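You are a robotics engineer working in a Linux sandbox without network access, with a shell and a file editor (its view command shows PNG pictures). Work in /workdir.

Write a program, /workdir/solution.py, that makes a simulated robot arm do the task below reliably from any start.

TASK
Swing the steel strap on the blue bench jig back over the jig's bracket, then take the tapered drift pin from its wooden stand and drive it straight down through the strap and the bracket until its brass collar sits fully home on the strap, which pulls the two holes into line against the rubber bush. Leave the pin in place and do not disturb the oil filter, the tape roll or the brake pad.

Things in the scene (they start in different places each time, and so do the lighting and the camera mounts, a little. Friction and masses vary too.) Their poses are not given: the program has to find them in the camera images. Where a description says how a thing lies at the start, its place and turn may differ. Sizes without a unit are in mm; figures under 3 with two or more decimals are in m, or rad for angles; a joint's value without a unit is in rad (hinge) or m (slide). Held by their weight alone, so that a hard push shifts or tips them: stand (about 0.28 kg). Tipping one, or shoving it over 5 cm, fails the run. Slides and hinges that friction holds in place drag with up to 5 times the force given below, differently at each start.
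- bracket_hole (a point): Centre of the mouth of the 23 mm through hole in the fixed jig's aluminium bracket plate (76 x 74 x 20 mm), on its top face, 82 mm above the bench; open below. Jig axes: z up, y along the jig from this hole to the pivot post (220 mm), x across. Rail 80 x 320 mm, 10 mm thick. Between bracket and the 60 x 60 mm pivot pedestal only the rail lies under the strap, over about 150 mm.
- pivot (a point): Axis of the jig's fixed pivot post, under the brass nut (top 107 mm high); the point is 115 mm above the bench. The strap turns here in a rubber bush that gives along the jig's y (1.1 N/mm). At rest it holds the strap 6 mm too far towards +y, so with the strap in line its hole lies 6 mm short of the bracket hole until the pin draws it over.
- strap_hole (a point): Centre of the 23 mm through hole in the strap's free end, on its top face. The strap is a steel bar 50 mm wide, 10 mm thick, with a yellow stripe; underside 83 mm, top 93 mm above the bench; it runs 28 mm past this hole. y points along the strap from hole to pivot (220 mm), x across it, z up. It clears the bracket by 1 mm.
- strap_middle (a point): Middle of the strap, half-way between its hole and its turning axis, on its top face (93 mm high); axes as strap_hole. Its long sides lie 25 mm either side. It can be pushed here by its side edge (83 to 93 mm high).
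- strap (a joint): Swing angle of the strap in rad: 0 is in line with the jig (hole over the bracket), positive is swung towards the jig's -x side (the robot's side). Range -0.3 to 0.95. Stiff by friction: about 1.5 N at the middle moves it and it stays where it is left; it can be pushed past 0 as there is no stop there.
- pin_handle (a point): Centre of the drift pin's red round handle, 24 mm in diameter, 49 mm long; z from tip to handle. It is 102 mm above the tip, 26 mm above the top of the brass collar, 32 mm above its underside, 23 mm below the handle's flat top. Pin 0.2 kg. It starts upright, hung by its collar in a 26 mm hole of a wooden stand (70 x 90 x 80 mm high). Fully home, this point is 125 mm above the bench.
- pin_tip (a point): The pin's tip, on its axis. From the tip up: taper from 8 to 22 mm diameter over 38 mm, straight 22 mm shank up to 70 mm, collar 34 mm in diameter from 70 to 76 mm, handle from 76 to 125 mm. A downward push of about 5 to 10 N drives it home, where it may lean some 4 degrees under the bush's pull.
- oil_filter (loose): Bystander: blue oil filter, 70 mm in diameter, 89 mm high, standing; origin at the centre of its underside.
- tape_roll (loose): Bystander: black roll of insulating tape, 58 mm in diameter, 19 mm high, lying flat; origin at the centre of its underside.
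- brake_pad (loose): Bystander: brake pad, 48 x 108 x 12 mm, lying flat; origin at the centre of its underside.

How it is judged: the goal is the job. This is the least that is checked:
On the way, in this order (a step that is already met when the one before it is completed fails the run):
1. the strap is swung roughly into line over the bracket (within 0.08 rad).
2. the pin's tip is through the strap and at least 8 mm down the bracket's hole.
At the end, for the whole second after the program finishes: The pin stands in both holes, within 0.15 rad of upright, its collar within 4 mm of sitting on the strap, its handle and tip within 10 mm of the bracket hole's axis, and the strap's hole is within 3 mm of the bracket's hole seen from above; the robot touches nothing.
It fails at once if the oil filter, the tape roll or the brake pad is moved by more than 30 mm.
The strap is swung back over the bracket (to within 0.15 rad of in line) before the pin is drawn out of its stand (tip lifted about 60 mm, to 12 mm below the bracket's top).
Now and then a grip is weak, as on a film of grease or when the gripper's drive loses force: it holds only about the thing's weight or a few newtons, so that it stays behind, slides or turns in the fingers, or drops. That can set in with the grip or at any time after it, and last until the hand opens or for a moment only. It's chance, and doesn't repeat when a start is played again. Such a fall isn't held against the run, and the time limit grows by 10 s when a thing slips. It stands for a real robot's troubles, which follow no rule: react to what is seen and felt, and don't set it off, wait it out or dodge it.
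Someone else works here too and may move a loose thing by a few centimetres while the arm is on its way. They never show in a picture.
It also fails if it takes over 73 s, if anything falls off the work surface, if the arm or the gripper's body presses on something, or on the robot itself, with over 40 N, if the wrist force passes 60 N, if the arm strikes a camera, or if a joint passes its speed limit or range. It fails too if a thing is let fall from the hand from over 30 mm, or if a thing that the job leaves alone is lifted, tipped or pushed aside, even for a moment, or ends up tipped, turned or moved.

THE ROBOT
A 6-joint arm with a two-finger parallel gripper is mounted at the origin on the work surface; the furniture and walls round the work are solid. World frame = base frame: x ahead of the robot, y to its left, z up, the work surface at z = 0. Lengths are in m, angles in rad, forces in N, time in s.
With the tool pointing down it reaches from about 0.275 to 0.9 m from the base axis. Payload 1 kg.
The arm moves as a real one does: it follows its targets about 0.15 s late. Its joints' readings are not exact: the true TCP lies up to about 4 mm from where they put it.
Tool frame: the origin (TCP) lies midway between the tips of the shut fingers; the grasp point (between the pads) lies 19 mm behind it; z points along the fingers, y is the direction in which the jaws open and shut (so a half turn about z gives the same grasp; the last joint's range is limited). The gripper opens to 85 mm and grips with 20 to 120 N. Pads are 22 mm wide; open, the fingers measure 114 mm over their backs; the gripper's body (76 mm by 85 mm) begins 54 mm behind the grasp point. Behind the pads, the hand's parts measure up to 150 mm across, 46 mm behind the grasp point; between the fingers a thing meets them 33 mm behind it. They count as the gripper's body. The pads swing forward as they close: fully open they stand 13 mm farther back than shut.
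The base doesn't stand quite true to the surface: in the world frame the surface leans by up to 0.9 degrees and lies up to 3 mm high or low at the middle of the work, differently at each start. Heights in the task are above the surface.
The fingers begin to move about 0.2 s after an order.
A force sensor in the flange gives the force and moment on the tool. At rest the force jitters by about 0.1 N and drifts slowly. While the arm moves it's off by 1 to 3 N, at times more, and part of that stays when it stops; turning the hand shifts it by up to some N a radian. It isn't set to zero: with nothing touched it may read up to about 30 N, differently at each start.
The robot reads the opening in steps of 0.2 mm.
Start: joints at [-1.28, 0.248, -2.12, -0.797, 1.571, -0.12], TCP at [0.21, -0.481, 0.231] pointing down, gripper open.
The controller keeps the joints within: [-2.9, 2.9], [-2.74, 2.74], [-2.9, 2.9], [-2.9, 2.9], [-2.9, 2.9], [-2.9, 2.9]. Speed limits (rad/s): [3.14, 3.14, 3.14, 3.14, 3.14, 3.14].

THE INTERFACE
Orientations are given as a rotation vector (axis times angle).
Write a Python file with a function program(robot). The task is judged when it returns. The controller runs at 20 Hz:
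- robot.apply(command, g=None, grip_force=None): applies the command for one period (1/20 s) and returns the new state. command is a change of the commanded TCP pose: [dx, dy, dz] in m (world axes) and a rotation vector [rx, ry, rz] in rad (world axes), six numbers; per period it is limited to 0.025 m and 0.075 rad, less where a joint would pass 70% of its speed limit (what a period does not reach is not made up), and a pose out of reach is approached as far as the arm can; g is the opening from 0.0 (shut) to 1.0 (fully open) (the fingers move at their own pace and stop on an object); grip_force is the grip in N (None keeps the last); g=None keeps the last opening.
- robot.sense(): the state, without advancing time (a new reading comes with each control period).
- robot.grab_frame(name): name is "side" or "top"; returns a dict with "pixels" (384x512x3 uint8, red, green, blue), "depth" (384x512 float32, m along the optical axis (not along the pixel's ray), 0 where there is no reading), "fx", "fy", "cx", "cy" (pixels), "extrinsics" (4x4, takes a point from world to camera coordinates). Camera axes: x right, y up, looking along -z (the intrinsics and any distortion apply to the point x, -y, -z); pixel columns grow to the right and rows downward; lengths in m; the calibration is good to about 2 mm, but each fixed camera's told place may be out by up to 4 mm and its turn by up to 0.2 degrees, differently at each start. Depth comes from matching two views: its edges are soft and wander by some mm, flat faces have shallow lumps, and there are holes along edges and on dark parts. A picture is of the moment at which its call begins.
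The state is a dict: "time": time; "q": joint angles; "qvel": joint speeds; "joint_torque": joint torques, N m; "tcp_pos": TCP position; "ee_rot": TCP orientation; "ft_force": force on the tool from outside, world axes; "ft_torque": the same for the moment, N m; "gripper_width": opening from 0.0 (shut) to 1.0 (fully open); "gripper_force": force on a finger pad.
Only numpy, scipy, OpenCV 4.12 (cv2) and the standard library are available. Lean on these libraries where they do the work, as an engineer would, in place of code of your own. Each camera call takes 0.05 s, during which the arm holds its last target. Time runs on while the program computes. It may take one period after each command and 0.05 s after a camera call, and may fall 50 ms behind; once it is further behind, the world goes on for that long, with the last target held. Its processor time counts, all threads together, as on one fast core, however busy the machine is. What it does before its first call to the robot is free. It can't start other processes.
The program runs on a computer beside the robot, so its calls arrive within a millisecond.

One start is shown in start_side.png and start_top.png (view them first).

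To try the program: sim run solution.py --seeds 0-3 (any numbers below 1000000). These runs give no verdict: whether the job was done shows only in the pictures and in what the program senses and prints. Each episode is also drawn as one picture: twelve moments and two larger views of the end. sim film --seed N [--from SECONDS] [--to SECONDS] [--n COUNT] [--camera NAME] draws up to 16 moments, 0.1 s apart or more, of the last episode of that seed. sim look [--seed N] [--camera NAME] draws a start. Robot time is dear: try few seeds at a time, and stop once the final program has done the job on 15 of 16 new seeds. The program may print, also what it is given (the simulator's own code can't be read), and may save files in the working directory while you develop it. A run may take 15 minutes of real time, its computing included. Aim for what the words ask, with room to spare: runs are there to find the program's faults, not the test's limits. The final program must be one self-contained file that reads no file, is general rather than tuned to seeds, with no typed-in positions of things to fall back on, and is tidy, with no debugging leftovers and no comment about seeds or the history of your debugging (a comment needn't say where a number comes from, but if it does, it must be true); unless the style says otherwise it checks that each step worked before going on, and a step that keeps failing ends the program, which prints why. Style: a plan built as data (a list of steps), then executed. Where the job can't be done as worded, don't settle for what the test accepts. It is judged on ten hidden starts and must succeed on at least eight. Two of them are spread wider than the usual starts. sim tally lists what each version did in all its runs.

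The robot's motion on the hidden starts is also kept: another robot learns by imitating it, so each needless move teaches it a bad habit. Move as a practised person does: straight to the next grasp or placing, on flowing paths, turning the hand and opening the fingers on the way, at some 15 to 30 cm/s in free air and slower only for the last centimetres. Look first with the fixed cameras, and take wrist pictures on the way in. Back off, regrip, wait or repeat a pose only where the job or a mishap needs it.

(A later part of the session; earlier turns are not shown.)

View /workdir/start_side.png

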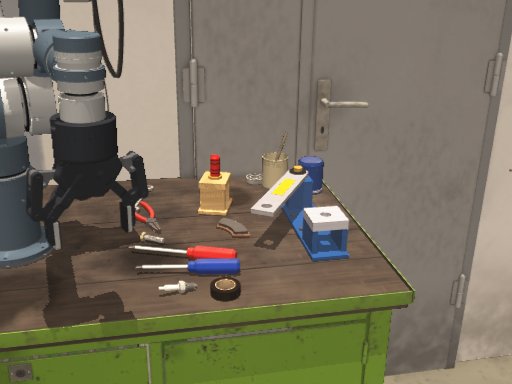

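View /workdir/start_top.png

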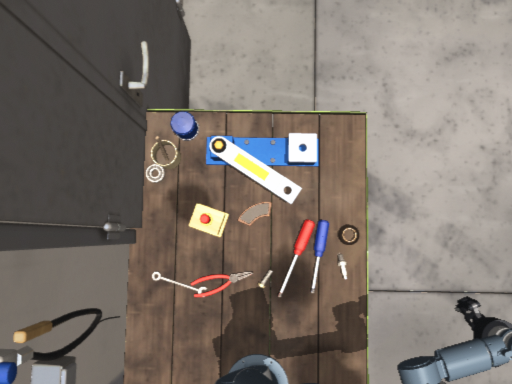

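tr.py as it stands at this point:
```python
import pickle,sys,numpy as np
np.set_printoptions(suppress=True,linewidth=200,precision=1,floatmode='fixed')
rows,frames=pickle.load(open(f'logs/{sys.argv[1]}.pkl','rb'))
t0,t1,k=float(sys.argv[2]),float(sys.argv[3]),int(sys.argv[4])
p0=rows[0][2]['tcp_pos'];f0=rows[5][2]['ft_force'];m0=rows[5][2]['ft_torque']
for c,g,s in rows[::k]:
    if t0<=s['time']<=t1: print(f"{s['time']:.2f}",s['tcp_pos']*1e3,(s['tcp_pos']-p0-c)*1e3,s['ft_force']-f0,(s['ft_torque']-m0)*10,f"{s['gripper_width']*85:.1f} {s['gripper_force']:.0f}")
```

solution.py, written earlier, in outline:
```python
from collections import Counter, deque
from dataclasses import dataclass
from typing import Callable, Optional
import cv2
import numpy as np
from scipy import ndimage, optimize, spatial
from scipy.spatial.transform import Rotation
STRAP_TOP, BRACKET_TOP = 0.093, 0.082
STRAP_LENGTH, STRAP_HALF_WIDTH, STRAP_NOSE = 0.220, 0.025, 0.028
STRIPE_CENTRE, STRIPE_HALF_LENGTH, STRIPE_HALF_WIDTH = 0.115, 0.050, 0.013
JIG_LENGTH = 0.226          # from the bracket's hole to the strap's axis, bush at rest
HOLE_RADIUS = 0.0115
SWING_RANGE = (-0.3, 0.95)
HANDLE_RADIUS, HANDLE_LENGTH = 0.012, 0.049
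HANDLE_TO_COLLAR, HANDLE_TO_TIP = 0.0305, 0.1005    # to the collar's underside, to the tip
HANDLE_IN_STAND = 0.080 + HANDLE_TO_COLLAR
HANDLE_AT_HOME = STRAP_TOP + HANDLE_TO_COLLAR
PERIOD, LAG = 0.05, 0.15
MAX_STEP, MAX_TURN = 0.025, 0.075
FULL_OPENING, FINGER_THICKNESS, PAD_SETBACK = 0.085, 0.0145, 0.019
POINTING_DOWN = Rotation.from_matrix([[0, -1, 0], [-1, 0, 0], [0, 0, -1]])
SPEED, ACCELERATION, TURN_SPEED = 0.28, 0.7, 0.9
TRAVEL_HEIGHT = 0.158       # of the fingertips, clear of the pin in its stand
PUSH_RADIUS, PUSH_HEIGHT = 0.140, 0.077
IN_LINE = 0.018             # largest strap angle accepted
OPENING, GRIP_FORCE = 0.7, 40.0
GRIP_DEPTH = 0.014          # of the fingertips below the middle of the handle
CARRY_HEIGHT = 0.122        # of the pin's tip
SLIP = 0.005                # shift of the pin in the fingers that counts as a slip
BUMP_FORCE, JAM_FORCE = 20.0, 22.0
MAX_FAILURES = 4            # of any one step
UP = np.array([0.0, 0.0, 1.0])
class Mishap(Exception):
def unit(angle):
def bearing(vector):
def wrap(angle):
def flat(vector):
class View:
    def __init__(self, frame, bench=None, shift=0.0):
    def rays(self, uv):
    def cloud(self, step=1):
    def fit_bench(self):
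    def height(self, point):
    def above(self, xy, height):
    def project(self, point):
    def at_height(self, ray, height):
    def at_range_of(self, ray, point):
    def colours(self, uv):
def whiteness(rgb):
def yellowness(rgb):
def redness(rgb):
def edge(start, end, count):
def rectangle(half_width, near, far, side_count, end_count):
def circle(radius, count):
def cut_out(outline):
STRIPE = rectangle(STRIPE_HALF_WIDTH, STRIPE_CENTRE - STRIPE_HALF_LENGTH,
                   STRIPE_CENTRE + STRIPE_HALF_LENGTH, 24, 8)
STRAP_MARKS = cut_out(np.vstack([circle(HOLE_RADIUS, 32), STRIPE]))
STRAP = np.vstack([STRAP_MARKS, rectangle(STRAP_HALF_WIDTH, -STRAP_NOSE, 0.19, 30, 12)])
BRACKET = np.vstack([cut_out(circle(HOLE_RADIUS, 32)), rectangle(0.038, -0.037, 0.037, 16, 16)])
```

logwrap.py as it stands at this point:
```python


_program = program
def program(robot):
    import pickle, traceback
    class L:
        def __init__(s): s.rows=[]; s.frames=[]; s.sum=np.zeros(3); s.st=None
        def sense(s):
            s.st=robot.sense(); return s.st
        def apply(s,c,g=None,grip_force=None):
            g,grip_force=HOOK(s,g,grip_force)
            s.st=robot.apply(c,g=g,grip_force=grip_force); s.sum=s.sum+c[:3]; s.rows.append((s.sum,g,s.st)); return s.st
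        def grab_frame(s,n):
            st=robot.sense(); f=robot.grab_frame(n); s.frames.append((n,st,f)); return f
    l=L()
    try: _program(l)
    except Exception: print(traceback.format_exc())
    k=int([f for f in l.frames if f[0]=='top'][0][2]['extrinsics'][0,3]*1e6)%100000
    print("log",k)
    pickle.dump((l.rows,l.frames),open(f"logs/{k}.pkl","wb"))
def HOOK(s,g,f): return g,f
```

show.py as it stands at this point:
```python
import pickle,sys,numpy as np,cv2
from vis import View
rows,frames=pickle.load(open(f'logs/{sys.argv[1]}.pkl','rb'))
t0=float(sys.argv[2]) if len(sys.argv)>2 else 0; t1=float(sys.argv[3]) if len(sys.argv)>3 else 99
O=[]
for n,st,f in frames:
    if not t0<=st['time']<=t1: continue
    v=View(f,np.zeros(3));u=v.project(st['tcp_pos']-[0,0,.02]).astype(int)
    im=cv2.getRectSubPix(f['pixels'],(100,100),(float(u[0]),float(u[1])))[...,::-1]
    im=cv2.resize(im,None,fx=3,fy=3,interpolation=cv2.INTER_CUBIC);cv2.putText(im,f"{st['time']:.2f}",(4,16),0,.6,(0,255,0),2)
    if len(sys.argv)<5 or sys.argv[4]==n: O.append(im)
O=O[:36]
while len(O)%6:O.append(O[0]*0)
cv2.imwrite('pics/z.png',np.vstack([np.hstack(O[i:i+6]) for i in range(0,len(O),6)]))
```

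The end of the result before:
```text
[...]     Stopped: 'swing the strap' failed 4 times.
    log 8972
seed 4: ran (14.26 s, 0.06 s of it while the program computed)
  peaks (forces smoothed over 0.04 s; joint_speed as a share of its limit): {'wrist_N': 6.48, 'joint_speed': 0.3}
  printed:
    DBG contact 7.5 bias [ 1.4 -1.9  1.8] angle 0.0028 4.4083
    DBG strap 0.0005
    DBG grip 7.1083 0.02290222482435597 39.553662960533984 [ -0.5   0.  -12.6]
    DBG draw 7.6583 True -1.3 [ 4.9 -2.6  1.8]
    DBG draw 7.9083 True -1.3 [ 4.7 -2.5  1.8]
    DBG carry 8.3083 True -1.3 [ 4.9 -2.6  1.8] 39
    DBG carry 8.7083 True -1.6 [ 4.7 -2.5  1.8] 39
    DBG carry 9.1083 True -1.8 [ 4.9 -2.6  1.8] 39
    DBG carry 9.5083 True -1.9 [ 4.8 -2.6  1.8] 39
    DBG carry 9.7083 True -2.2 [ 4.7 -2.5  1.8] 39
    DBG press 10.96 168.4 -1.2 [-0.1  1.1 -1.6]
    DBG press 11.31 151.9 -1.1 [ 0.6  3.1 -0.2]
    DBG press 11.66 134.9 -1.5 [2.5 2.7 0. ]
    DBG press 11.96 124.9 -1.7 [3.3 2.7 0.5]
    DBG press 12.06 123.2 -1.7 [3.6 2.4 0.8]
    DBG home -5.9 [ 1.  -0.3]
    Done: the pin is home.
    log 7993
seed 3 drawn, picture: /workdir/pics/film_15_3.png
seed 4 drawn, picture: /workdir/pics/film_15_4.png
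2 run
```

```bash
cd /workdir; python3 show.py 8972 1 8; cp pics/z.png pics/z1.png; python3 tr.py 8972 2 5 1;  python3 show.py 7993 1;  python3 tr.py 7993 2.5 15 2
```

View /workdir/pics/z1.png

View /workdir/pics/z.png

```text
2.01 [ 429.4 -107.3  171.3] [-20.6 -35.9   9.6] [ 0.9  3.7 -0.2] [ 0.7 -0.4  0.0] 0.0 0
2.06 [436.6 -95.4 169.5] [-20.6 -35.9   9.6] [-0.5  2.7  0.5] [ 0.7 -0.5  0.1] 0.0 0
2.11 [443.8 -83.6 167.7] [-20.6 -36.0   9.6] [-0.2  3.3  0.7] [ 0.6 -0.5  0.0] 0.0 0
2.16 [450.9 -71.7 165.9] [-20.6 -36.1   9.8] [ 0.6  2.2 -0.4] [ 0.6 -0.4  0.1] 0.0 0
2.21 [458.1 -59.9 164.1] [-20.5 -36.1  11.1] [ 1.6  2.2 -0.2] [ 0.7 -0.4  0.1] 0.0 0
2.26 [465.4 -48.0 162.2] [-20.3 -36.0  14.5] [ 3.4  2.6 -0.7] [ 0.7 -0.3  0.1] 0.0 0
2.31 [472.9 -36.2 159.6] [-19.3 -35.1  19.8] [ 3.3  2.1 -0.2] [ 0.7 -0.5  0.1] 0.0 0
2.36 [480.4 -24.5 155.8] [-17.4 -32.7  26.1] [2.3 3.7 0.2] [ 0.9 -0.6  0.1] 0.0 0
2.41 [487.4 -13.4 149.9] [-14.6 -28.7  32.0] [1.4 1.8 3.7] [ 1.0 -0.6  0.1] 0.0 0
2.46 [493.6  -3.4 141.7] [-11.3 -23.5  36.3] [0.9 2.8 2.9] [ 1.1 -0.8  0.1] 0.0 0
2.51 [498.5   5.2 131.5] [ -8.0 -17.7  38.0] [1.2 2.4 0.4] [ 1.2 -0.8 -0.0] 0.0 0
2.56 [502.1  11.8 120.0] [ -5.0 -12.2  36.7] [1.3 3.5 0.7] [ 1.3 -0.8  0.0] 0.0 0
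2.61 [504.3  16.4 108.1] [-3.0 -7.8 32.5] [ 2.3  3.2 -1.8] [ 1.2 -0.8  0.0] 0.0 0
2.66 [505.3  19.3  96.9] [-2.2 -4.9 26.4] [ 3.4  3.2 -2.6] [ 1.2 -0.7  0.1] 0.0 0
2.71 [505.7  20.9  87.3] [-2.7 -2.7 19.5] [ 2.2  2.6 -1.7] [ 0.9 -0.6  0.1] 0.0 0
2.76 [506.0  21.7  80.1] [-4.1 -0.7 13.0] [ 2.0  3.0 -0.5] [ 1.0 -0.4 -0.0] 0.0 0
2.81 [506.6  21.7  75.3] [-6.2  1.3  8.3] [ 1.6  2.6 -1.2] [ 0.8 -0.3  0.1] 0.0 0
2.86 [508.3  21.4  72.8] [-8.1  3.7  5.9] [ 1.5  1.9 -0.8] [ 0.6 -0.1  0.0] 0.0 0
2.91 [511.1  21.1  72.1] [-9.3  6.4  5.3] [ 0.5  3.5 -1.8] [ 1.4 -0.2 -0.1] 0.0 0
2.96 [515.1  19.1  72.5] [-9.4  7.6  5.7] [ 1.5  2.4 -1.1] [ 1.0 -0.2  0.1] 0.0 0
3.01 [519.9  16.3  73.2] [-8.6  7.7  6.5] [ 1.0  2.4 -0.1] [ 0.8 -0.6  0.0] 0.0 0
3.06 [523.9  13.3  73.1] [-8.8  7.5  6.6] [ 0.9  2.0 -0.1] [ 0.8 -0.6  0.0] 0.0 0
3.11 [526.4  10.6  72.0] [-10.6   7.5   5.4] [-3.7  3.3  0.3] [3.2 6.1 0.3] -0.0 2
3.16 [529.5   8.2  71.1] [-12.0   7.6   4.5] [-3.3  5.8  1.3] [ 5.1  6.6 -0.1] -0.0 2
3.21 [534.3   5.3  71.3] [-11.9   7.1   4.7] [-1.8  4.3  1.9] [5.4 4.5 0.3] -0.0 2
3.26 [539.2   2.6  71.5] [-14.1   7.6   4.8] [-0.5  5.5  2.1] [6.3 4.1 0.3] -0.0 2
3.36 [548.5  -2.7  71.2] [-10.7   4.5   4.4] [-0.4  3.8  0.6] [5.6 3.6 0.3] -0.0 2
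3.41 [552.0  -4.6  71.0] [-10.5   3.7   4.2] [-1.8  5.4  1.3] [6.4 4.9 0.2] -0.0 2
3.46 [555.6  -6.3  70.6] [-9.7  2.5  3.7] [-2.0  5.8  0.7] [6.2 4.7 0.2] -0.0 2
3.51 [559.3  -8.2  70.7] [-10.0   0.8   3.7] [-1.6  5.4  1.6] [5.8 4.8 0.2] -0.0 2
3.61 [566.0  -9.8  70.8] [-6.3 -0.9  3.7] [-1.2  5.3  0.6] [5.8 4.3 0.2] -0.0 1
3.66 [568.2 -10.2  70.8] [-3.7 -1.3  3.5] [-1.5  4.8  1.0] [5.5 5.1 0.1] -0.0 2
3.71 [570.1 -10.4  70.8] [-2.4 -1.5  2.0] [-1.0  5.5  0.5] [5.7 4.5 0.1] -0.0 1
3.76 [571.0 -10.6  71.1] [-2.2 -1.8 -1.4] [-1.4  5.2  0.6] [5.5 5.0 0.2] -0.0 1
3.81 [571.4 -10.6  71.2] [-2.1 -1.9 -7.6] [-0.5  5.6  0.5] [5.5 4.3 0.2] -0.0 1
3.86 [570.6 -11.0  71.7] [ -3.0  -2.3 -15.8] [-1.0  4.7 -2.5] [3.8 3.0 0.0] -0.0 1
3.91 [570.5 -11.7  75.8] [ -3.2  -3.0 -28.5] [ 0.5  3.8 -2.8] [1.5 2.4 0.1] -0.0 1
4.01 [573.9 -12.1  95.4] [  0.2  -3.5 -26.4] [2.2 1.4 2.0] [ 0.8 -0.4 -0.0] 0.0 0
4.06 [575.4 -12.4 105.1] [  1.6  -3.7 -26.8] [3.7 0.9 1.0] [ 0.8 -1.5  0.1] 0.0 0
4.11 [573.6 -12.4 114.1] [ -0.1  -3.8 -25.7] [ 1.3  1.9 -1.4] [0.5 0.3 0.0] 0.0 0
4.16 [574.5 -12.0 125.5] [  0.7  -3.4 -19.5] [ 3.3  3.2 -0.5] [ 1.2 -0.5  0.0] 0.0 0
4.21 [575.7 -12.5 136.0] [  2.0  -3.9 -11.7] [4.1 2.6 0.8] [ 0.5 -0.6  0.0] 0.0 0
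4.26 [576.0 -12.5 143.4] [ 2.3 -3.9 -5.1] [2.6 2.0 0.7] [ 0.7 -0.6  0.1] 0.0 0
4.31 [575.7 -12.3 148.0] [ 2.0 -3.7 -0.5] [2.1 2.2 0.7] [ 1.0 -0.5  0.0] 0.0 0
4.36 [575.1 -12.5 150.3] [ 1.5 -4.0  1.8] [1.8 1.1 0.2] [ 0.5 -0.5  0.0] 0.0 0
4.41 [574.4 -12.2 151.0] [ 0.8 -3.8  2.4] [ 1.7  2.7 -0.2] [ 0.8 -0.5  0.0] 0.0 0
4.46 [573.8 -12.2 151.1] [ 0.2 -4.0  2.3] [ 1.0  2.5 -0.1] [ 0.8 -0.3  0.1] 0.0 0
4.51 [573.5 -12.1 151.2] [-0.1 -4.1  2.3] [ 1.6  2.3 -0.1] [ 0.6 -0.4 -0.0] 0.0 0
4.61 [573.6 -11.8 151.8] [ 0.2 -4.1  2.7] [ 1.8  2.3 -0.1] [ 0.7 -0.4  0.1] 0.0 0
4.66 [573.7 -11.7 152.2] [ 2.6 -4.6  3.1] [ 1.7  2.4 -0.1] [ 0.6 -0.5  0.0] 0.0 0
4.71 [573.7 -11.2 152.6] [ 7.3 -5.3  3.5] [ 1.9  2.8 -1.0] [ 0.8 -0.4  0.0] 0.0 0
4.76 [573.3 -10.6 153.6] [13.0 -6.2  4.6] [ 3.0  2.7 -0.4] [ 0.6 -1.5  0.0] 0.0 0
4.81 [569.8  -9.5 153.8] [15.0 -6.4  4.8] [ 2.5  2.7 -0.8] [ 0.5 -1.0  0.1] 0.0 0
4.86 [564.5  -7.9 153.1] [13.0 -5.5  4.3] [ 2.1  3.3 -1.4] [ 0.8 -0.6  0.1] 0.0 0
4.91 [559.3  -6.4 152.9] [ 8.6 -4.2  4.0] [ 0.9  3.8 -1.2] [ 0.8 -0.1  0.0] 0.0 0
4.96 [555.6  -5.3 153.0] [ 4.9 -3.1  4.1] [ 0.9  2.8 -0.6] [0.9 0.1 0.1] 0.0 0
2.51 [516.0 -23.8 113.6] [ -4.4 -10.1  33.0] [ 0.3  1.3 -0.5] [ 1.9 -0.5  0.3] 0.0 0
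2.61 [517.5 -19.8  93.5] [-3.8 -5.0 19.9] [ 0.2  1.8 -0.2] [ 1.7 -0.3  0.1] 0.0 0
2.71 [518.4 -19.4  82.3] [-5.8  0.2  9.4] [ 0.3  2.0 -1.5] [1.4 0.3 0.1] 0.0 0
2.81 [522.8 -21.1  80.2] [-6.2  6.7  7.7] [-0.1  3.0 -0.2] [ 2.1 -0.1  0.1] 0.0 0
2.91 [529.1 -28.5  81.0] [-4.7  8.2  8.9] [0.2 3.3 0.7] [1.7 0.0 0.2] 0.0 0
3.01 [534.2 -36.6  80.6] [-4.9  8.5  9.0] [-2.7  6.9  1.5] [ 6.3  6.8 -0.0] -0.0 2
3.11 [538.1 -44.4  79.0] [-7.2  8.9  7.6] [-3.7  6.6  2.1] [8.8 6.1 0.3] -0.0 3
3.21 [544.8 -52.8  79.3] [-7.3  8.4  8.0] [-0.9  7.3  2.7] [9.9 4.6 0.5] -0.0 2
3.31 [551.6 -60.5  79.1] [-7.9  7.9  8.0] [-1.1  6.6  3.3] [11.1  3.7  0.5] -0.0 2
3.41 [558.8 -67.7  78.9] [-8.6  7.3  7.9] [-1.0  7.5  2.6] [11.4  3.7  0.6] -0.0 2
3.56 [570.2 -78.3  78.1] [-7.9  4.3  7.4] [-1.0  6.6  2.0] [10.3  3.6  0.5] -0.0 2
3.66 [576.3 -82.7  77.6] [-6.5  2.3  6.9] [-2.4  8.2  0.4] [11.6  4.4  0.6] -0.0 2
3.81 [584.4 -87.5  77.4] [-5.6 -0.9  6.6] [-2.5  6.2  1.6] [10.0  5.1  0.5] -0.0 2
3.91 [588.6 -89.0  77.2] [-6.2 -1.3  6.4] [-3.7  6.2  0.7] [9.4 6.2 0.4] -0.0 2
4.06 [595.7 -91.2  77.3] [-2.8 -2.7  6.4] [-3.3  5.8  1.1] [8.2 6.4 0.4] -0.0 2
4.16 [598.1 -91.8  77.3] [-0.7 -3.3  6.3] [-4.0  5.0  1.6] [8.0 7.2 0.7] -0.0 2
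4.31 [599.1 -92.2  77.3] [ 0.2 -3.7  6.2] [-4.1  5.2  1.7] [7.8 7.5 0.7] -0.0 2
4.46 [599.4 -92.3  77.4] [ 1.1 -3.9  6.2] [-3.8  5.3  1.3] [7.8 7.4 0.7] -0.0 2
4.56 [599.4 -92.2  77.3] [ 4.2 -4.5  4.5] [-3.7  5.4  1.4] [7.7 7.4 0.7] -0.0 2
4.66 [597.8 -92.5  77.4] [ 2.6 -4.8 -5.3] [ 0.2  3.8 -1.2] [4.0 2.1 0.3] -0.0 1
4.76 [597.0 -93.7  85.0] [  1.8  -6.1 -23.1] [ 1.1  0.7 -0.6] [ 1.0 -0.4  0.2] -0.0 0
4.91 [596.5 -93.4 111.4] [  1.8  -7.2 -24.3] [ 1.5  1.9 -1.1] [ 1.2 -0.9  0.1] 0.0 0
5.01 [595.3 -92.9 131.9] [  2.9 -15.2 -16.8] [-0.3  2.6 -0.5] [ 1.3 -0.4  0.2] 0.0 0
5.11 [595.2 -89.1 150.0] [  7.9 -29.8  -2.1] [-0.2  1.3 -0.8] [0.5 0.3 0.2] 13.2 0
5.21 [592.7 -74.6 158.9] [ 12.6 -41.0   6.7] [ 1.6  0.4 -0.3] [ 0.3 -0.4  0.1] 28.1 0
5.36 [579.7 -35.6 158.1] [ 10.8 -42.5   5.8] [-1.7  5.6 -1.0] [3.3 0.4 0.2] 50.5 0
5.46 [573.7 -12.6 158.9] [ 12.2 -46.5   6.5] [-0.2 -0.0 -1.1] [ 0.7 -0.3  0.2] 59.4 0
5.56 [566.1  15.2 158.9] [ 12.1 -45.7   6.5] [ 1.4  1.9 -0.7] [ 1.0 -0.2  0.2] 59.6 0
5.66 [558.8  42.6 159.1] [ 12.2 -45.3   6.6] [ 0.6  3.7 -0.0] [ 1.4 -0.1  0.1] 59.6 0
5.76 [551.4  69.6 159.2] [ 14.2 -52.0   6.6] [1.9 1.3 1.2] [ 1.3 -0.1  0.2] 59.6 0
5.91 [540.6 108.7 159.4] [ 13.1 -41.3   6.7] [ 0.1 -0.4 -0.6] [-0.0 -0.3  0.2] 59.6 0
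6.06 [529.3 144.0 159.5] [  7.6 -26.9   6.9] [ 0.9  4.4 -1.1] [2.6 0.3 0.2] 59.6 0
6.16 [525.3 157.6 159.6] [  3.4 -19.0  10.9] [ 0.7  2.0 -2.1] [ 1.7 -0.2  0.1] 59.6 0
6.26 [524.8 166.9 159.2] [ 2.9 -9.8 21.7] [0.4 2.8 1.1] [ 1.9 -0.2  0.1] 59.6 0
6.36 [525.5 170.0 150.9] [ 3.6 -6.8 28.2] [-0.7  2.3  0.3] [ 1.6 -0.2  0.2] 59.6 0
6.51 [524.4 170.5 128.2] [ 2.6 -6.3 27.0] [ 0.9  3.1 -2.4] [ 1.5 -0.3  0.1] 59.6 0
6.61 [524.9 170.8 115.9] [ 3.1 -6.0 23.0] [1.0 2.5 0.2] [ 1.6 -0.6  0.2] 59.6 0
6.71 [523.7 170.5 104.2] [ 1.8 -6.3 13.0] [ 0.1  2.1 -1.3] [ 1.5 -0.0  0.1] 59.6 0
6.81 [523.9 170.9 100.1] [ 2.1 -6.1  9.0] [-0.1  2.6 -0.9] [ 1.3 -0.1  0.2] 59.6 0
6.91 [524.2 171.5  99.6] [ 2.5 -5.6  8.6] [ 0.7  2.4 -0.2] [ 1.4 -0.1  0.2] 46.4 0
7.01 [523.9 171.9  99.2] [ 2.3 -5.3  8.4] [ 1.0  2.1 -0.1] [ 1.3 -0.1  0.2] 31.4 0
7.11 [524.0 172.1  99.2] [ 2.5 -5.2  8.5] [-0.1  1.5  2.3] [0.8 1.3 0.2] 22.9 40
7.21 [524.1 172.1  99.2] [ 2.6 -5.2  8.0] [-0.0  0.9  3.4] [-0.3  2.0  0.2] 22.9 40
7.31 [524.1 172.1  99.2] [ 2.7 -5.3  3.8] [0.7 0.9 3.5] [-0.6  1.0  0.3] 22.9 40
7.41 [522.2 172.4  99.3] [ 0.9 -5.1 -6.1] [ 1.2  2.3 -3.4] [ 1.5 -0.6  0.2] 22.9 39
7.51 [520.0 172.0 105.6] [ -1.3  -5.5 -15.6] [ 1.2  1.9 -3.1] [ 1.2 -1.7  0.1] 22.9 39
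7.61 [519.6 172.0 119.3] [ -1.8  -5.5 -26.2] [ 1.2  2.7 -2.1] [ 1.5 -1.8  0.2] 22.9 39
7.76 [520.9 172.5 147.2] [ -0.5  -5.0 -22.9] [ 2.7  1.9 -2.0] [ 2.0 -1.7  0.0] 22.9 39
7.86 [519.5 172.4 165.2] [ -1.9  -5.1 -24.3] [ 1.1  3.5 -2.0] [2.0 0.1 0.2] 22.9 39
8.01 [521.2 172.7 191.5] [-0.5 -3.4 -8.4] [ 0.9  3.6 -1.3] [ 2.0 -0.8  0.2] 22.9 39
8.11 [520.0 172.5 200.3] [-4.0  4.9 -2.1] [-0.5  2.8 -2.8] [2.1 0.4 0.2] 22.9 39
8.21 [522.7 167.0 206.3] [-6.3 18.0  3.6] [ 1.2  2.7 -2.0] [2.4 0.0 0.2] 22.9 39
8.36 [530.6 138.9 208.0] [-9.0 29.0  5.0] [ 0.7  0.9 -2.2] [-2.1 -1.0  0.2] 22.9 39
8.46 [536.3 117.6 208.4] [-10.6  34.8   5.3] [-2.0  4.3 -2.2] [1.9 0.4 0.2] 22.9 39
8.56 [544.3  90.6 210.6] [-9.8 34.9  7.3] [-2.2  3.0 -2.9] [2.0 0.4 0.2] 22.9 39
8.66 [551.8  63.2 211.3] [-11.3  41.3   7.8] [ 1.5  1.8 -1.9] [ 1.2 -0.0  0.3] 22.9 39
8.81 [562.3  23.8 211.3] [-9.6 35.6  7.4] [ 0.3  4.6 -2.2] [3.4 0.5 0.2] 22.9 39
8.91 [569.5  -4.3 211.5] [-9.7 34.6  7.5] [ 1.2  2.7 -2.8] [-0.2  0.0  0.2] 22.9 39
9.01 [576.9 -31.0 211.7] [-9.5 34.9  7.5] [ 0.5  1.6 -2.6] [1.3 0.0 0.2] 22.9 39
9.16 [588.2 -73.9 211.8] [-9.3 32.7  7.2] [ 1.1 -1.0 -1.1] [-2.0 -0.9  0.2] 22.9 39
9.26 [594.9 -96.9 211.7] [-9.8 36.7  7.0] [ 2.0  3.0 -2.1] [ 2.9 -0.3  0.2] 22.9 39
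9.36 [ 602.3 -125.4  211.9] [-8.8 32.3  7.1] [ 1.6  2.2 -0.9] [ 1.3 -0.3  0.2] 22.9 39
9.46 [ 608.8 -150.7  211.8] [-7.0 24.5  6.9] [ 0.6  1.3 -1.3] [ 0.2 -0.2  0.2] 22.9 39
9.61 [ 615.0 -175.4  211.6] [-1.8  3.6  7.6] [ 0.8  0.5 -2.7] [ 0.2 -0.0  0.1] 22.9 39
9.76 [ 617.2 -181.8  209.6] [ 0.4 -2.8 14.7] [ 0.3  1.6 -1.5] [ 0.8 -0.3  0.1] 22.9 39
9.86 [ 618.5 -182.7  205.1] [ 1.8 -3.7 19.4] [ 0.2  1.7 -1.0] [ 1.3 -0.4  0.2] 22.9 39
9.96 [ 619.4 -183.6  197.8] [ 2.7 -4.5 17.3] [ 0.2  0.6 -1.5] [ 1.0 -0.5  0.1] 22.9 39
10.06 [ 617.7 -183.2  189.0] [ 1.0 -4.1 12.0] [-0.4  2.1 -3.4] [1.4 0.3 0.2] 22.9 39
10.16 [ 618.5 -183.7  185.9] [ 1.8 -4.6 12.4] [ 0.2  2.2 -1.9] [ 1.3 -0.1  0.2] 22.9 39
10.26 [ 618.6 -183.9  182.6] [ 2.0 -4.8 12.6] [ 0.5  2.4 -2.1] [1.2 0.0 0.2] 22.9 39
10.36 [ 618.3 -183.9  178.8] [ 1.7 -4.9 12.3] [ 0.6  2.3 -3.2] [1.3 0.0 0.2] 22.9 39
10.46 [ 618.4 -184.0  175.3] [ 1.7 -5.0 12.3] [ 0.1  2.1 -2.2] [ 1.3 -0.0  0.2] 22.9 39
10.56 [ 618.3 -184.0  171.7] [ 1.7 -5.0 12.2] [ 1.0  1.8 -2.8] [ 1.2 -0.1  0.2] 22.9 39
10.66 [ 618.3 -184.0  168.2] [ 1.7 -4.7 13.2] [ 0.2  2.0 -2.2] [1.3 0.0 0.1] 22.9 39
10.76 [ 618.5 -184.1  164.3] [ 2.0 -4.3 15.3] [ 0.5  1.8 -2.3] [ 1.4 -0.1  0.2] 22.9 39
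10.86 [ 618.2 -184.6  158.6] [ 1.9 -4.2 15.5] [ 0.5  2.4 -2.2] [ 1.6 -0.3  0.2] 22.9 39
11.01 [ 618.2 -184.7  149.9] [ 1.9 -3.8 12.9] [ 0.9  3.7 -1.7] [ 3.8 -2.2  0.2] 22.9 39
11.11 [ 618.7 -184.9  146.4] [ 2.5 -3.7 15.4] [ 1.0  3.8 -1.1] [ 5.5 -2.0  0.2] 22.9 39
11.21 [ 618.7 -185.1  141.1] [ 2.6 -3.5 16.0] [ 1.2  4.5 -0.8] [ 6.8 -3.3  0.2] 22.9 40
11.36 [ 618.7 -186.4  132.8] [ 2.5 -4.8 13.7] [ 2.5  3.6 -1.3] [ 5.0 -7.0  0.1] 22.9 40
11.46 [ 618.8 -186.5  129.0] [ 2.4 -5.2 15.0] [3.0 4.5 0.1] [ 5.9 -5.4  0.1] 22.9 40
11.56 [ 618.7 -186.6  123.9] [ 1.9 -5.7 14.0] [ 3.1  4.0 -0.6] [ 5.5 -7.9  0.0] 22.9 40
11.71 [ 618.6 -186.6  117.6] [ 1.5 -6.1 10.6] [ 5.1  4.2 -0.7] [  5.0 -10.0   0.0] 22.9 40
11.81 [ 618.7 -186.6  115.5] [ 1.0 -6.5 10.2] [4.2 4.4 0.3] [ 6.1 -8.2 -0.0] 22.9 40
11.91 [ 618.7 -186.6  113.4] [ 0.5 -7.0  8.4] [ 3.6  4.0 -0.1] [ 6.0 -8.7  0.1] 22.9 40
12.11 [ 618.8 -186.3  112.3] [ 0.4 -6.9  7.2] [ 4.0  2.2 -0.0] [ 1.5 -8.2  0.0] 22.9 40
12.21 [ 618.9 -186.2  112.2] [ 0.4 -6.9  7.2] [3.4 1.7 0.1] [-0.3 -7.8  0.1] 22.9 40
12.31 [ 617.9 -185.7  111.3] [-0.6 -6.4  6.3] [-0.6  2.0  0.1] [1.4 0.4 0.1] 28.7 0
12.41 [ 618.2 -185.0  111.1] [-0.4 -5.8  4.1] [0.2 2.1 0.3] [ 1.5 -0.0  0.1] 43.5 0
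12.51 [ 618.3 -184.3  110.9] [-0.3 -5.2 -6.8] [ 0.9  1.8 -0.5] [ 1.3 -0.3  0.2] 58.2 0
12.61 [ 617.4 -183.7  117.0] [ -1.3  -4.5 -19.6] [ 0.7  3.2 -2.2] [1.4 0.0 0.2] 59.6 0
12.71 [ 619.4 -184.3  135.0] [  0.8  -5.1 -19.7] [ 0.8  2.5 -1.0] [ 1.1 -0.3  0.2] 59.6 0
12.81 [ 620.4 -184.6  153.6] [  1.7  -5.4 -10.3] [1.4 2.0 0.3] [ 1.3 -0.1  0.2] 59.6 0
12.91 [ 621.0 -184.7  166.7] [ 2.3 -5.6  1.6] [0.4 1.6 0.9] [ 1.3 -0.1  0.2] 59.6 0
```

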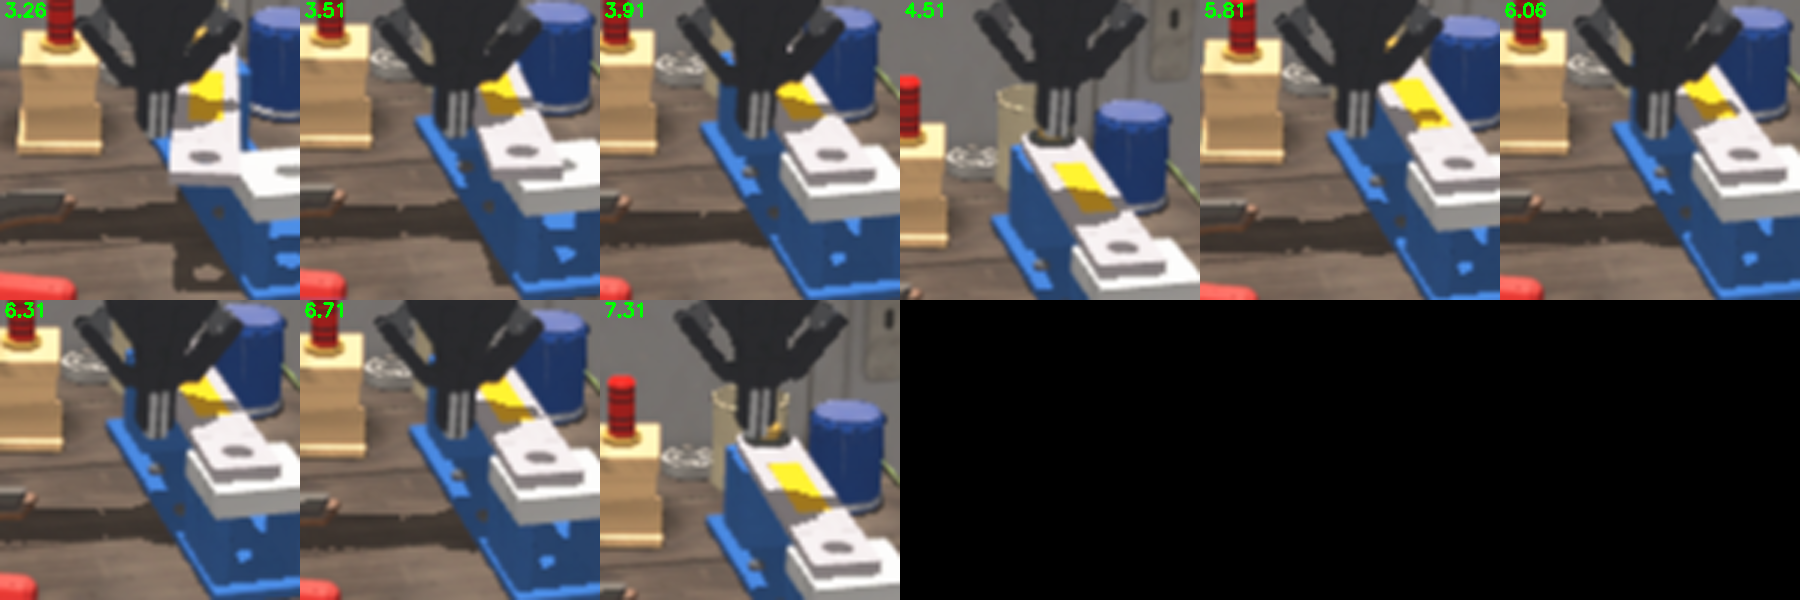

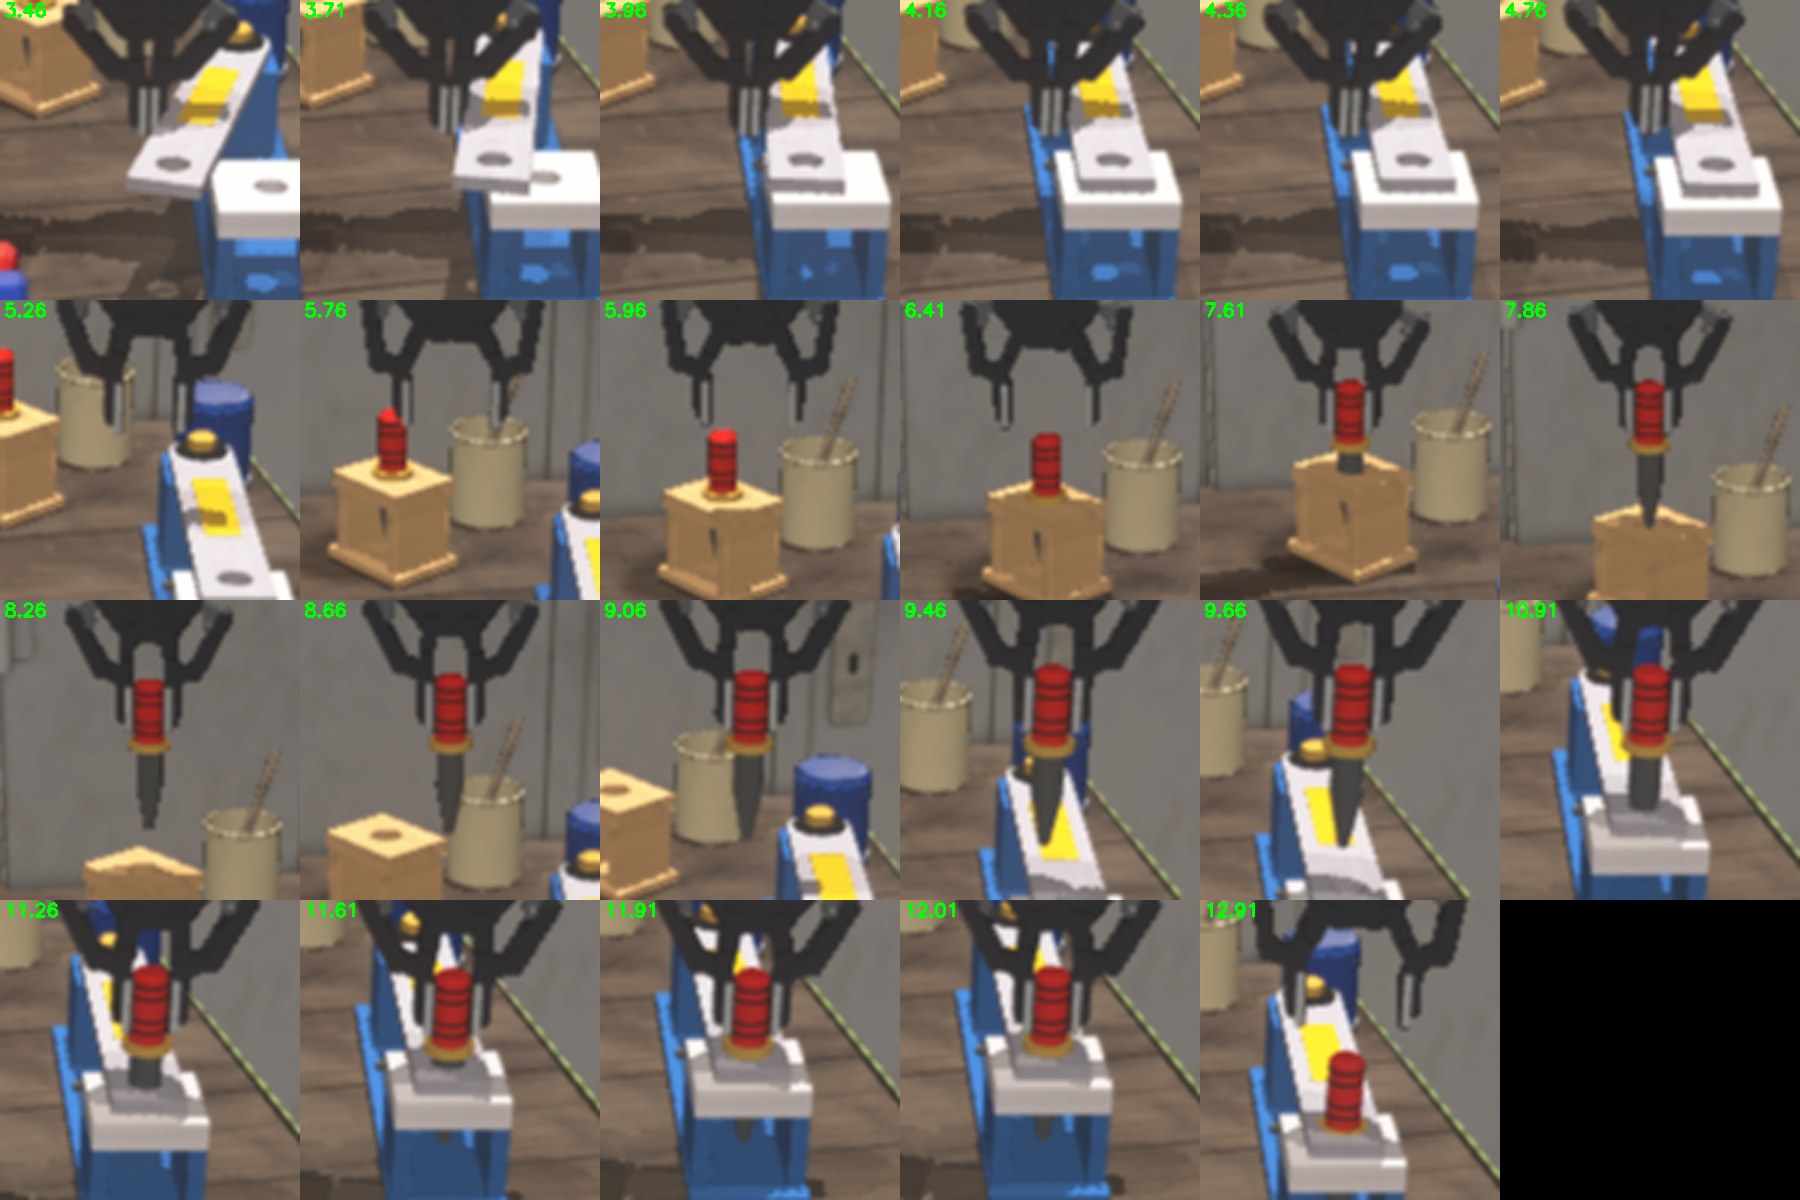

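```bash
cd /workdir; sim tally; cat > off.py <<'E'
import pickle,sys,numpy as np,cv2
from solution import *
np.set_printoptions(suppress=True,precision=1,linewidth=220)
def load(k):
    rows,frames=pickle.load(open(f'logs/{k}.pkl','rb'))
    top=View(frames[0][2]);h=top.height(top.cloud());jig=find_jig(top,h);sh=register(View(frames[1][2]),top,jig)
    return rows,frames,top,jig,sh
E
cat > o1.py <<'E'
from off import *
def hand(view,tips):
    across=flat(unit(bearing(tips-view.eye)-np.pi/2))
    s=np.linspace(-.08,.08,321);t=np.linspace(.03,.09,16)
    pts=tips+s[None,:,None]*across+t[:,None,None]*UP
    c=view.colours(view.project(pts.reshape(-1,3))).max(-1).reshape(16,-1)
    d=np.clip((90-c)/25,0,1);m=sum(np.convolve(r,r) for r in d)
    return (m.argmax()-320)*.25, m.max()/ (d*d).sum(), d.mean(), np.percentile(c,[10,30,60]).round()
for k in (8972,7993,16716):
    rows,frames,top,jig,sh=load(k);print(k)
    for n,st,f in frames[2:]:
        if n!='side':continue
        v=View(f,top.bench,sh)
        A=np.arange(-.3,.95,.004);o=[]
        for O,ft,r in((STRIPE,yellowness,2),(STRIPE,yellowness,.8),(cut_out(circle(HOLE_RADIUS,32)),whiteness,.8)):
            sc=np.array([contrast(v,O,jig.on_strap(a),jig.heading-a,STRAP_TOP,r,ft) for a in A]);o.append(f'{A[sc.argmax()]:.3f}/{sc.max():.2f}')
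        print(f"{st['time']:.2f}",*o,hand(v,st['tcp_pos']+sh/2))
E
python3 o1.py
```

```text
version 1, dump.py: 2 runs, on seeds 0-1; peak wrist force 1 N, highest fall 0 mm, largest shift of a thing to be left alone 0 mm
version 2, dump.py: 10 runs, on seeds 2-11; peak wrist force 1 N, highest fall 0 mm, largest shift of a thing to be left alone 0 mm
version 3, exp.py: 1 runs, on seeds 2; peak wrist force 7 N, highest fall 0 mm, largest shift of a thing to be left alone 0 mm
version 4, dev.py: 2 runs, on seeds 3-4; peak wrist force 6 N, highest fall 0 mm, largest shift of a thing to be left alone 3 mm
The program as it stands hasn't run.
8972
3.26 0.268/0.54 0.276/0.41 0.280/0.26 (np.float64(0.0), np.float32(0.89638126), np.float32(0.4749696), array([ 44.,  45., 109.]))
3.51 -0.008/0.41 0.124/0.31 0.124/0.27 (np.float64(0.0), np.float32(0.9009215), np.float32(0.48204336), array([44., 45., 99.]))
3.91 -0.084/0.41 0.040/0.28 0.044/0.33 (np.float64(1.25), np.float32(0.90264004), np.float32(0.4730034), array([44., 45., 98.]))
4.51 0.040/0.58 0.040/0.49 0.044/0.35 (np.float64(0.75), np.float32(0.92256933), np.float32(0.47485334), array([ 44.,  45., 107.]))
5.81 0.032/0.63 0.040/0.53 0.044/0.35 (np.float64(-0.25), np.float32(0.92277014), np.float32(0.47196737), array([ 44.,  45., 101.]))
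6.06 0.028/0.46 0.040/0.37 0.044/0.35 (np.float64(-0.75), np.float32(0.8988739), np.float32(0.4777995), array([44., 45., 98.]))
6.31 -0.088/0.40 0.040/0.31 0.044/0.35 (np.float64(0.0), np.float32(0.90554595), np.float32(0.47001234), array([44., 45., 98.]))
6.71 0.028/0.46 0.040/0.37 0.044/0.35 (np.float64(0.75), np.float32(0.90625894), np.float32(0.47575045), array([44., 45., 98.]))
7.31 0.040/0.60 0.040/0.50 0.044/0.35 (np.float64(0.75), np.float32(0.92301023), np.float32(0.4743828), array([ 44.,  45., 107.]))
8.61 0.032/0.63 0.040/0.53 0.044/0.35 (np.float64(0.0), np.float32(0.92394173), np.float32(0.47789505), array([ 44.,  45., 100.]))
8.86 0.028/0.45 0.040/0.37 0.044/0.35 (np.float64(-1.0), np.float32(0.8968223), np.float32(0.47452947), array([44., 45., 99.]))
9.11 -0.084/0.40 0.040/0.31 0.044/0.35 (np.float64(0.0), np.float32(0.9043305), np.float32(0.46916744), array([44., 45., 98.]))
9.51 0.028/0.46 0.040/0.37 0.044/0.35 (np.float64(0.75), np.float32(0.9031083), np.float32(0.47475743), array([44., 45., 98.]))
10.11 0.040/0.60 0.040/0.50 0.044/0.35 (np.float64(0.5), np.float32(0.9241498), np.float32(0.4739729), array([ 44.,  45., 107.]))
11.41 0.036/0.63 0.040/0.53 0.044/0.35 (np.float64(0.0), np.float32(0.924218), np.float32(0.47709775), array([ 44.,  45., 100.]))
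11.66 0.028/0.45 0.040/0.36 0.044/0.35 (np.float64(-0.75), np.float32(0.8951293), np.float32(0.47377735), array([44., 45., 99.]))
11.91 -0.084/0.40 0.040/0.31 0.044/0.35 (np.float64(0.0), np.float32(0.9044619), np.float32(0.46928924), array([44., 45., 98.]))
12.31 0.028/0.46 0.040/0.37 0.044/0.35 (np.float64(0.75), np.float32(0.9037186), np.float32(0.4748636), array([44., 45., 98.]))
7993
3.46 0.288/0.58 0.292/0.44 0.292/0.15 (np.float64(-4.5), np.float32(0.92688066), np.float32(0.4650835), array([ 52.,  55., 110.]))
3.71 0.136/0.49 0.148/0.36 0.144/0.17 (np.float64(-4.5), np.float32(0.93512315), np.float32(0.46551323), array([ 51.,  54., 102.]))
3.96 0.060/0.44 0.064/0.34 0.060/0.25 (np.float64(-4.5), np.float32(0.93435776), np.float32(0.4771197), array([ 50.,  52., 101.]))
4.16 0.004/0.39 0.012/0.31 0.008/0.27 (np.float64(-4.25), np.float32(0.92565036), np.float32(0.48016188), array([ 50.,  53., 100.]))
4.36 -0.008/0.38 0.004/0.31 0.000/0.27 (np.float64(-4.0), np.float32(0.92146516), np.float32(0.47954267), array([ 50.,  53., 100.]))
4.76 -0.004/0.49 0.000/0.38 0.000/0.33 (np.float64(-4.25), np.float32(0.93033636), np.float32(0.4670797), array([ 50.,  53., 102.]))
5.26 0.000/0.62 0.000/0.50 -0.004/0.32 (np.float64(-4.0), np.float32(0.9547867), np.float32(0.4390223), array([ 46.,  50., 114.]))
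5.76 0.004/0.67 0.000/0.54 -0.004/0.32 (np.float64(-3.25), np.float32(0.9713202), np.float32(0.41386518), array([ 46.,  48., 115.]))
5.96 0.000/0.66 0.000/0.53 -0.004/0.32 (np.float64(-3.25), np.float32(0.95894104), np.float32(0.42099255), array([ 45.,  48., 115.]))
6.41 0.000/0.66 0.000/0.53 -0.004/0.32 (np.float64(-3.75), np.float32(0.9295029), np.float32(0.41726884), array([ 46.,  48., 115.]))
7.61 0.000/0.66 0.000/0.54 -0.004/0.32 (np.float64(-2.75), np.float32(0.948457), np.float32(0.42625993), array([ 46.,  48., 115.]))
7.86 0.000/0.66 0.000/0.54 -0.004/0.32 (np.float64(-2.75), np.float32(0.95708275), np.float32(0.42906973), array([ 45.,  47., 114.]))
8.26 0.000/0.66 0.000/0.53 -0.004/0.32 (np.float64(-3.0), np.float32(0.967934), np.float32(0.42766705), array([ 45.,  47., 113.]))
8.66 0.000/0.66 0.000/0.54 -0.004/0.32 (np.float64(-3.5), np.float32(0.9729302), np.float32(0.42503908), array([ 45.,  47., 110.]))
9.06 0.000/0.63 0.000/0.50 -0.004/0.32 (np.float64(-3.5), np.float32(0.9639043), np.float32(0.44347194), array([ 45.,  47., 108.]))
9.46 0.012/0.43 0.004/0.39 0.000/0.11 (np.float64(-3.25), np.float32(0.97094053), np.float32(0.4494609), array([ 46.,  48., 114.]))
9.66 0.104/0.51 0.000/0.33 -0.016/0.12 (np.float64(-3.5), np.float32(0.96424097), np.float32(0.45184278), array([ 46.,  48., 115.]))
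10.91 0.120/0.38 0.000/0.25 0.076/0.11 (np.float64(-3.75), np.float32(0.9562558), np.float32(0.46340638), array([ 47.,  50., 113.]))
11.26 0.132/0.32 0.004/0.18 0.076/0.11 (np.float64(-3.75), np.float32(0.9621606), np.float32(0.45948857), array([ 47.,  51., 113.]))
11.61 0.136/0.18 0.008/0.09 0.076/0.08 (np.float64(-3.75), np.float32(0.95457274), np.float32(0.47045538), array([ 47.,  50., 111.]))
11.91 0.460/0.13 0.128/0.10 0.076/0.10 (np.float64(-3.75), np.float32(0.936239), np.float32(0.47215486), array([ 48.,  50., 111.]))
12.01 0.460/0.14 0.004/0.10 0.076/0.11 (np.float64(-3.75), np.float32(0.93093544), np.float32(0.47284463), array([ 48.,  50., 111.]))
12.91 0.004/0.52 0.000/0.38 0.076/0.13 (np.float64(-4.0), np.float32(0.9329093), np.float32(0.4391346), array([ 47.,  51., 115.]))
16716
5.30 0.584/0.58 0.600/0.49 -0.276/0.12 (np.float64(0.25), np.float32(0.95244044), np.float32(0.34454235), array([ 56.,  62., 132.]))
6.40 0.444/0.60 0.452/0.49 -0.276/0.12 (np.float64(0.5), np.float32(0.95218974), np.float32(0.34461334), array([ 56.,  63., 148.]))
7.50 0.296/0.62 0.308/0.51 -0.272/0.12 (np.float64(0.0), np.float32(0.956365), np.float32(0.3613391), array([ 56.,  61., 178.]))
8.60 0.156/0.66 0.164/0.52 -0.276/0.12 (np.float64(0.25), np.float32(0.9465302), np.float32(0.36431298), array([ 56.,  60., 160.]))
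9.70 0.020/0.66 0.020/0.50 -0.276/0.12 (np.float64(-0.25), np.float32(0.94604385), np.float32(0.36426714), array([ 56.,  60., 137.]))
10.60 0.020/0.69 0.020/0.52 -0.048/0.15 (np.float64(-0.25), np.float32(0.9816224), np.float32(0.34955144), array([ 55.,  61., 144.]))
12.50 0.020/0.68 0.020/0.52 0.020/0.29 (np.float64(0.5), np.float32(0.95626146), np.float32(0.32035387), array([ 54.,  69., 141.]))
13.80 0.020/0.69 0.020/0.52 0.020/0.29 (np.float64(0.25), np.float32(0.9532713), np.float32(0.31978008), array([ 55.,  70., 145.]))
14.90 0.020/0.69 0.020/0.52 0.020/0.29 (np.float64(0.25), np.float32(0.96510935), np.float32(0.32586968), array([ 55.,  68., 140.]))
16.30 0.020/0.68 0.020/0.52 0.020/0.29 (np.float64(0.5), np.float32(0.96548325), np.float32(0.3282393), array([ 54.,  66., 139.]))
17.40 0.020/0.68 0.020/0.52 0.016/0.24 (np.float64(0.25), np.float32(0.9812462), np.float32(0.3332467), array([ 54.,  66., 143.]))
18.80 0.104/0.49 0.116/0.29 0.020/0.26 (np.float64(-0.25), np.float32(0.9540332), np.float32(0.35052156), array([ 54.,  60., 139.]))
19.80 0.112/0.41 0.120/0.27 0.020/0.23 (np.float64(-0.25), np.float32(0.95394987), np.float32(0.36039475), array([ 55.,  58., 139.]))
21.40 0.104/0.30 0.120/0.21 0.008/0.19 (np.float64(0.0), np.float32(0.9577207), np.float32(0.3510166), array([ 56.,  62., 148.]))
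26.00 0.096/0.32 0.104/0.22 -0.004/0.20 (np.float64(0.0), np.float32(0.9152744), np.float32(0.3517162), array([ 56.,  62., 127.]))
26.90 0.012/0.48 0.004/0.36 0.000/0.22 (np.float64(0.0), np.float32(0.9051537), np.float32(0.34844694), array([ 56.,  64., 128.]))
28.10 0.012/0.48 0.004/0.36 0.000/0.22 (np.float64(-0.25), np.float32(0.91666216), np.float32(0.34425002), array([ 55.,  62., 144.]))
```

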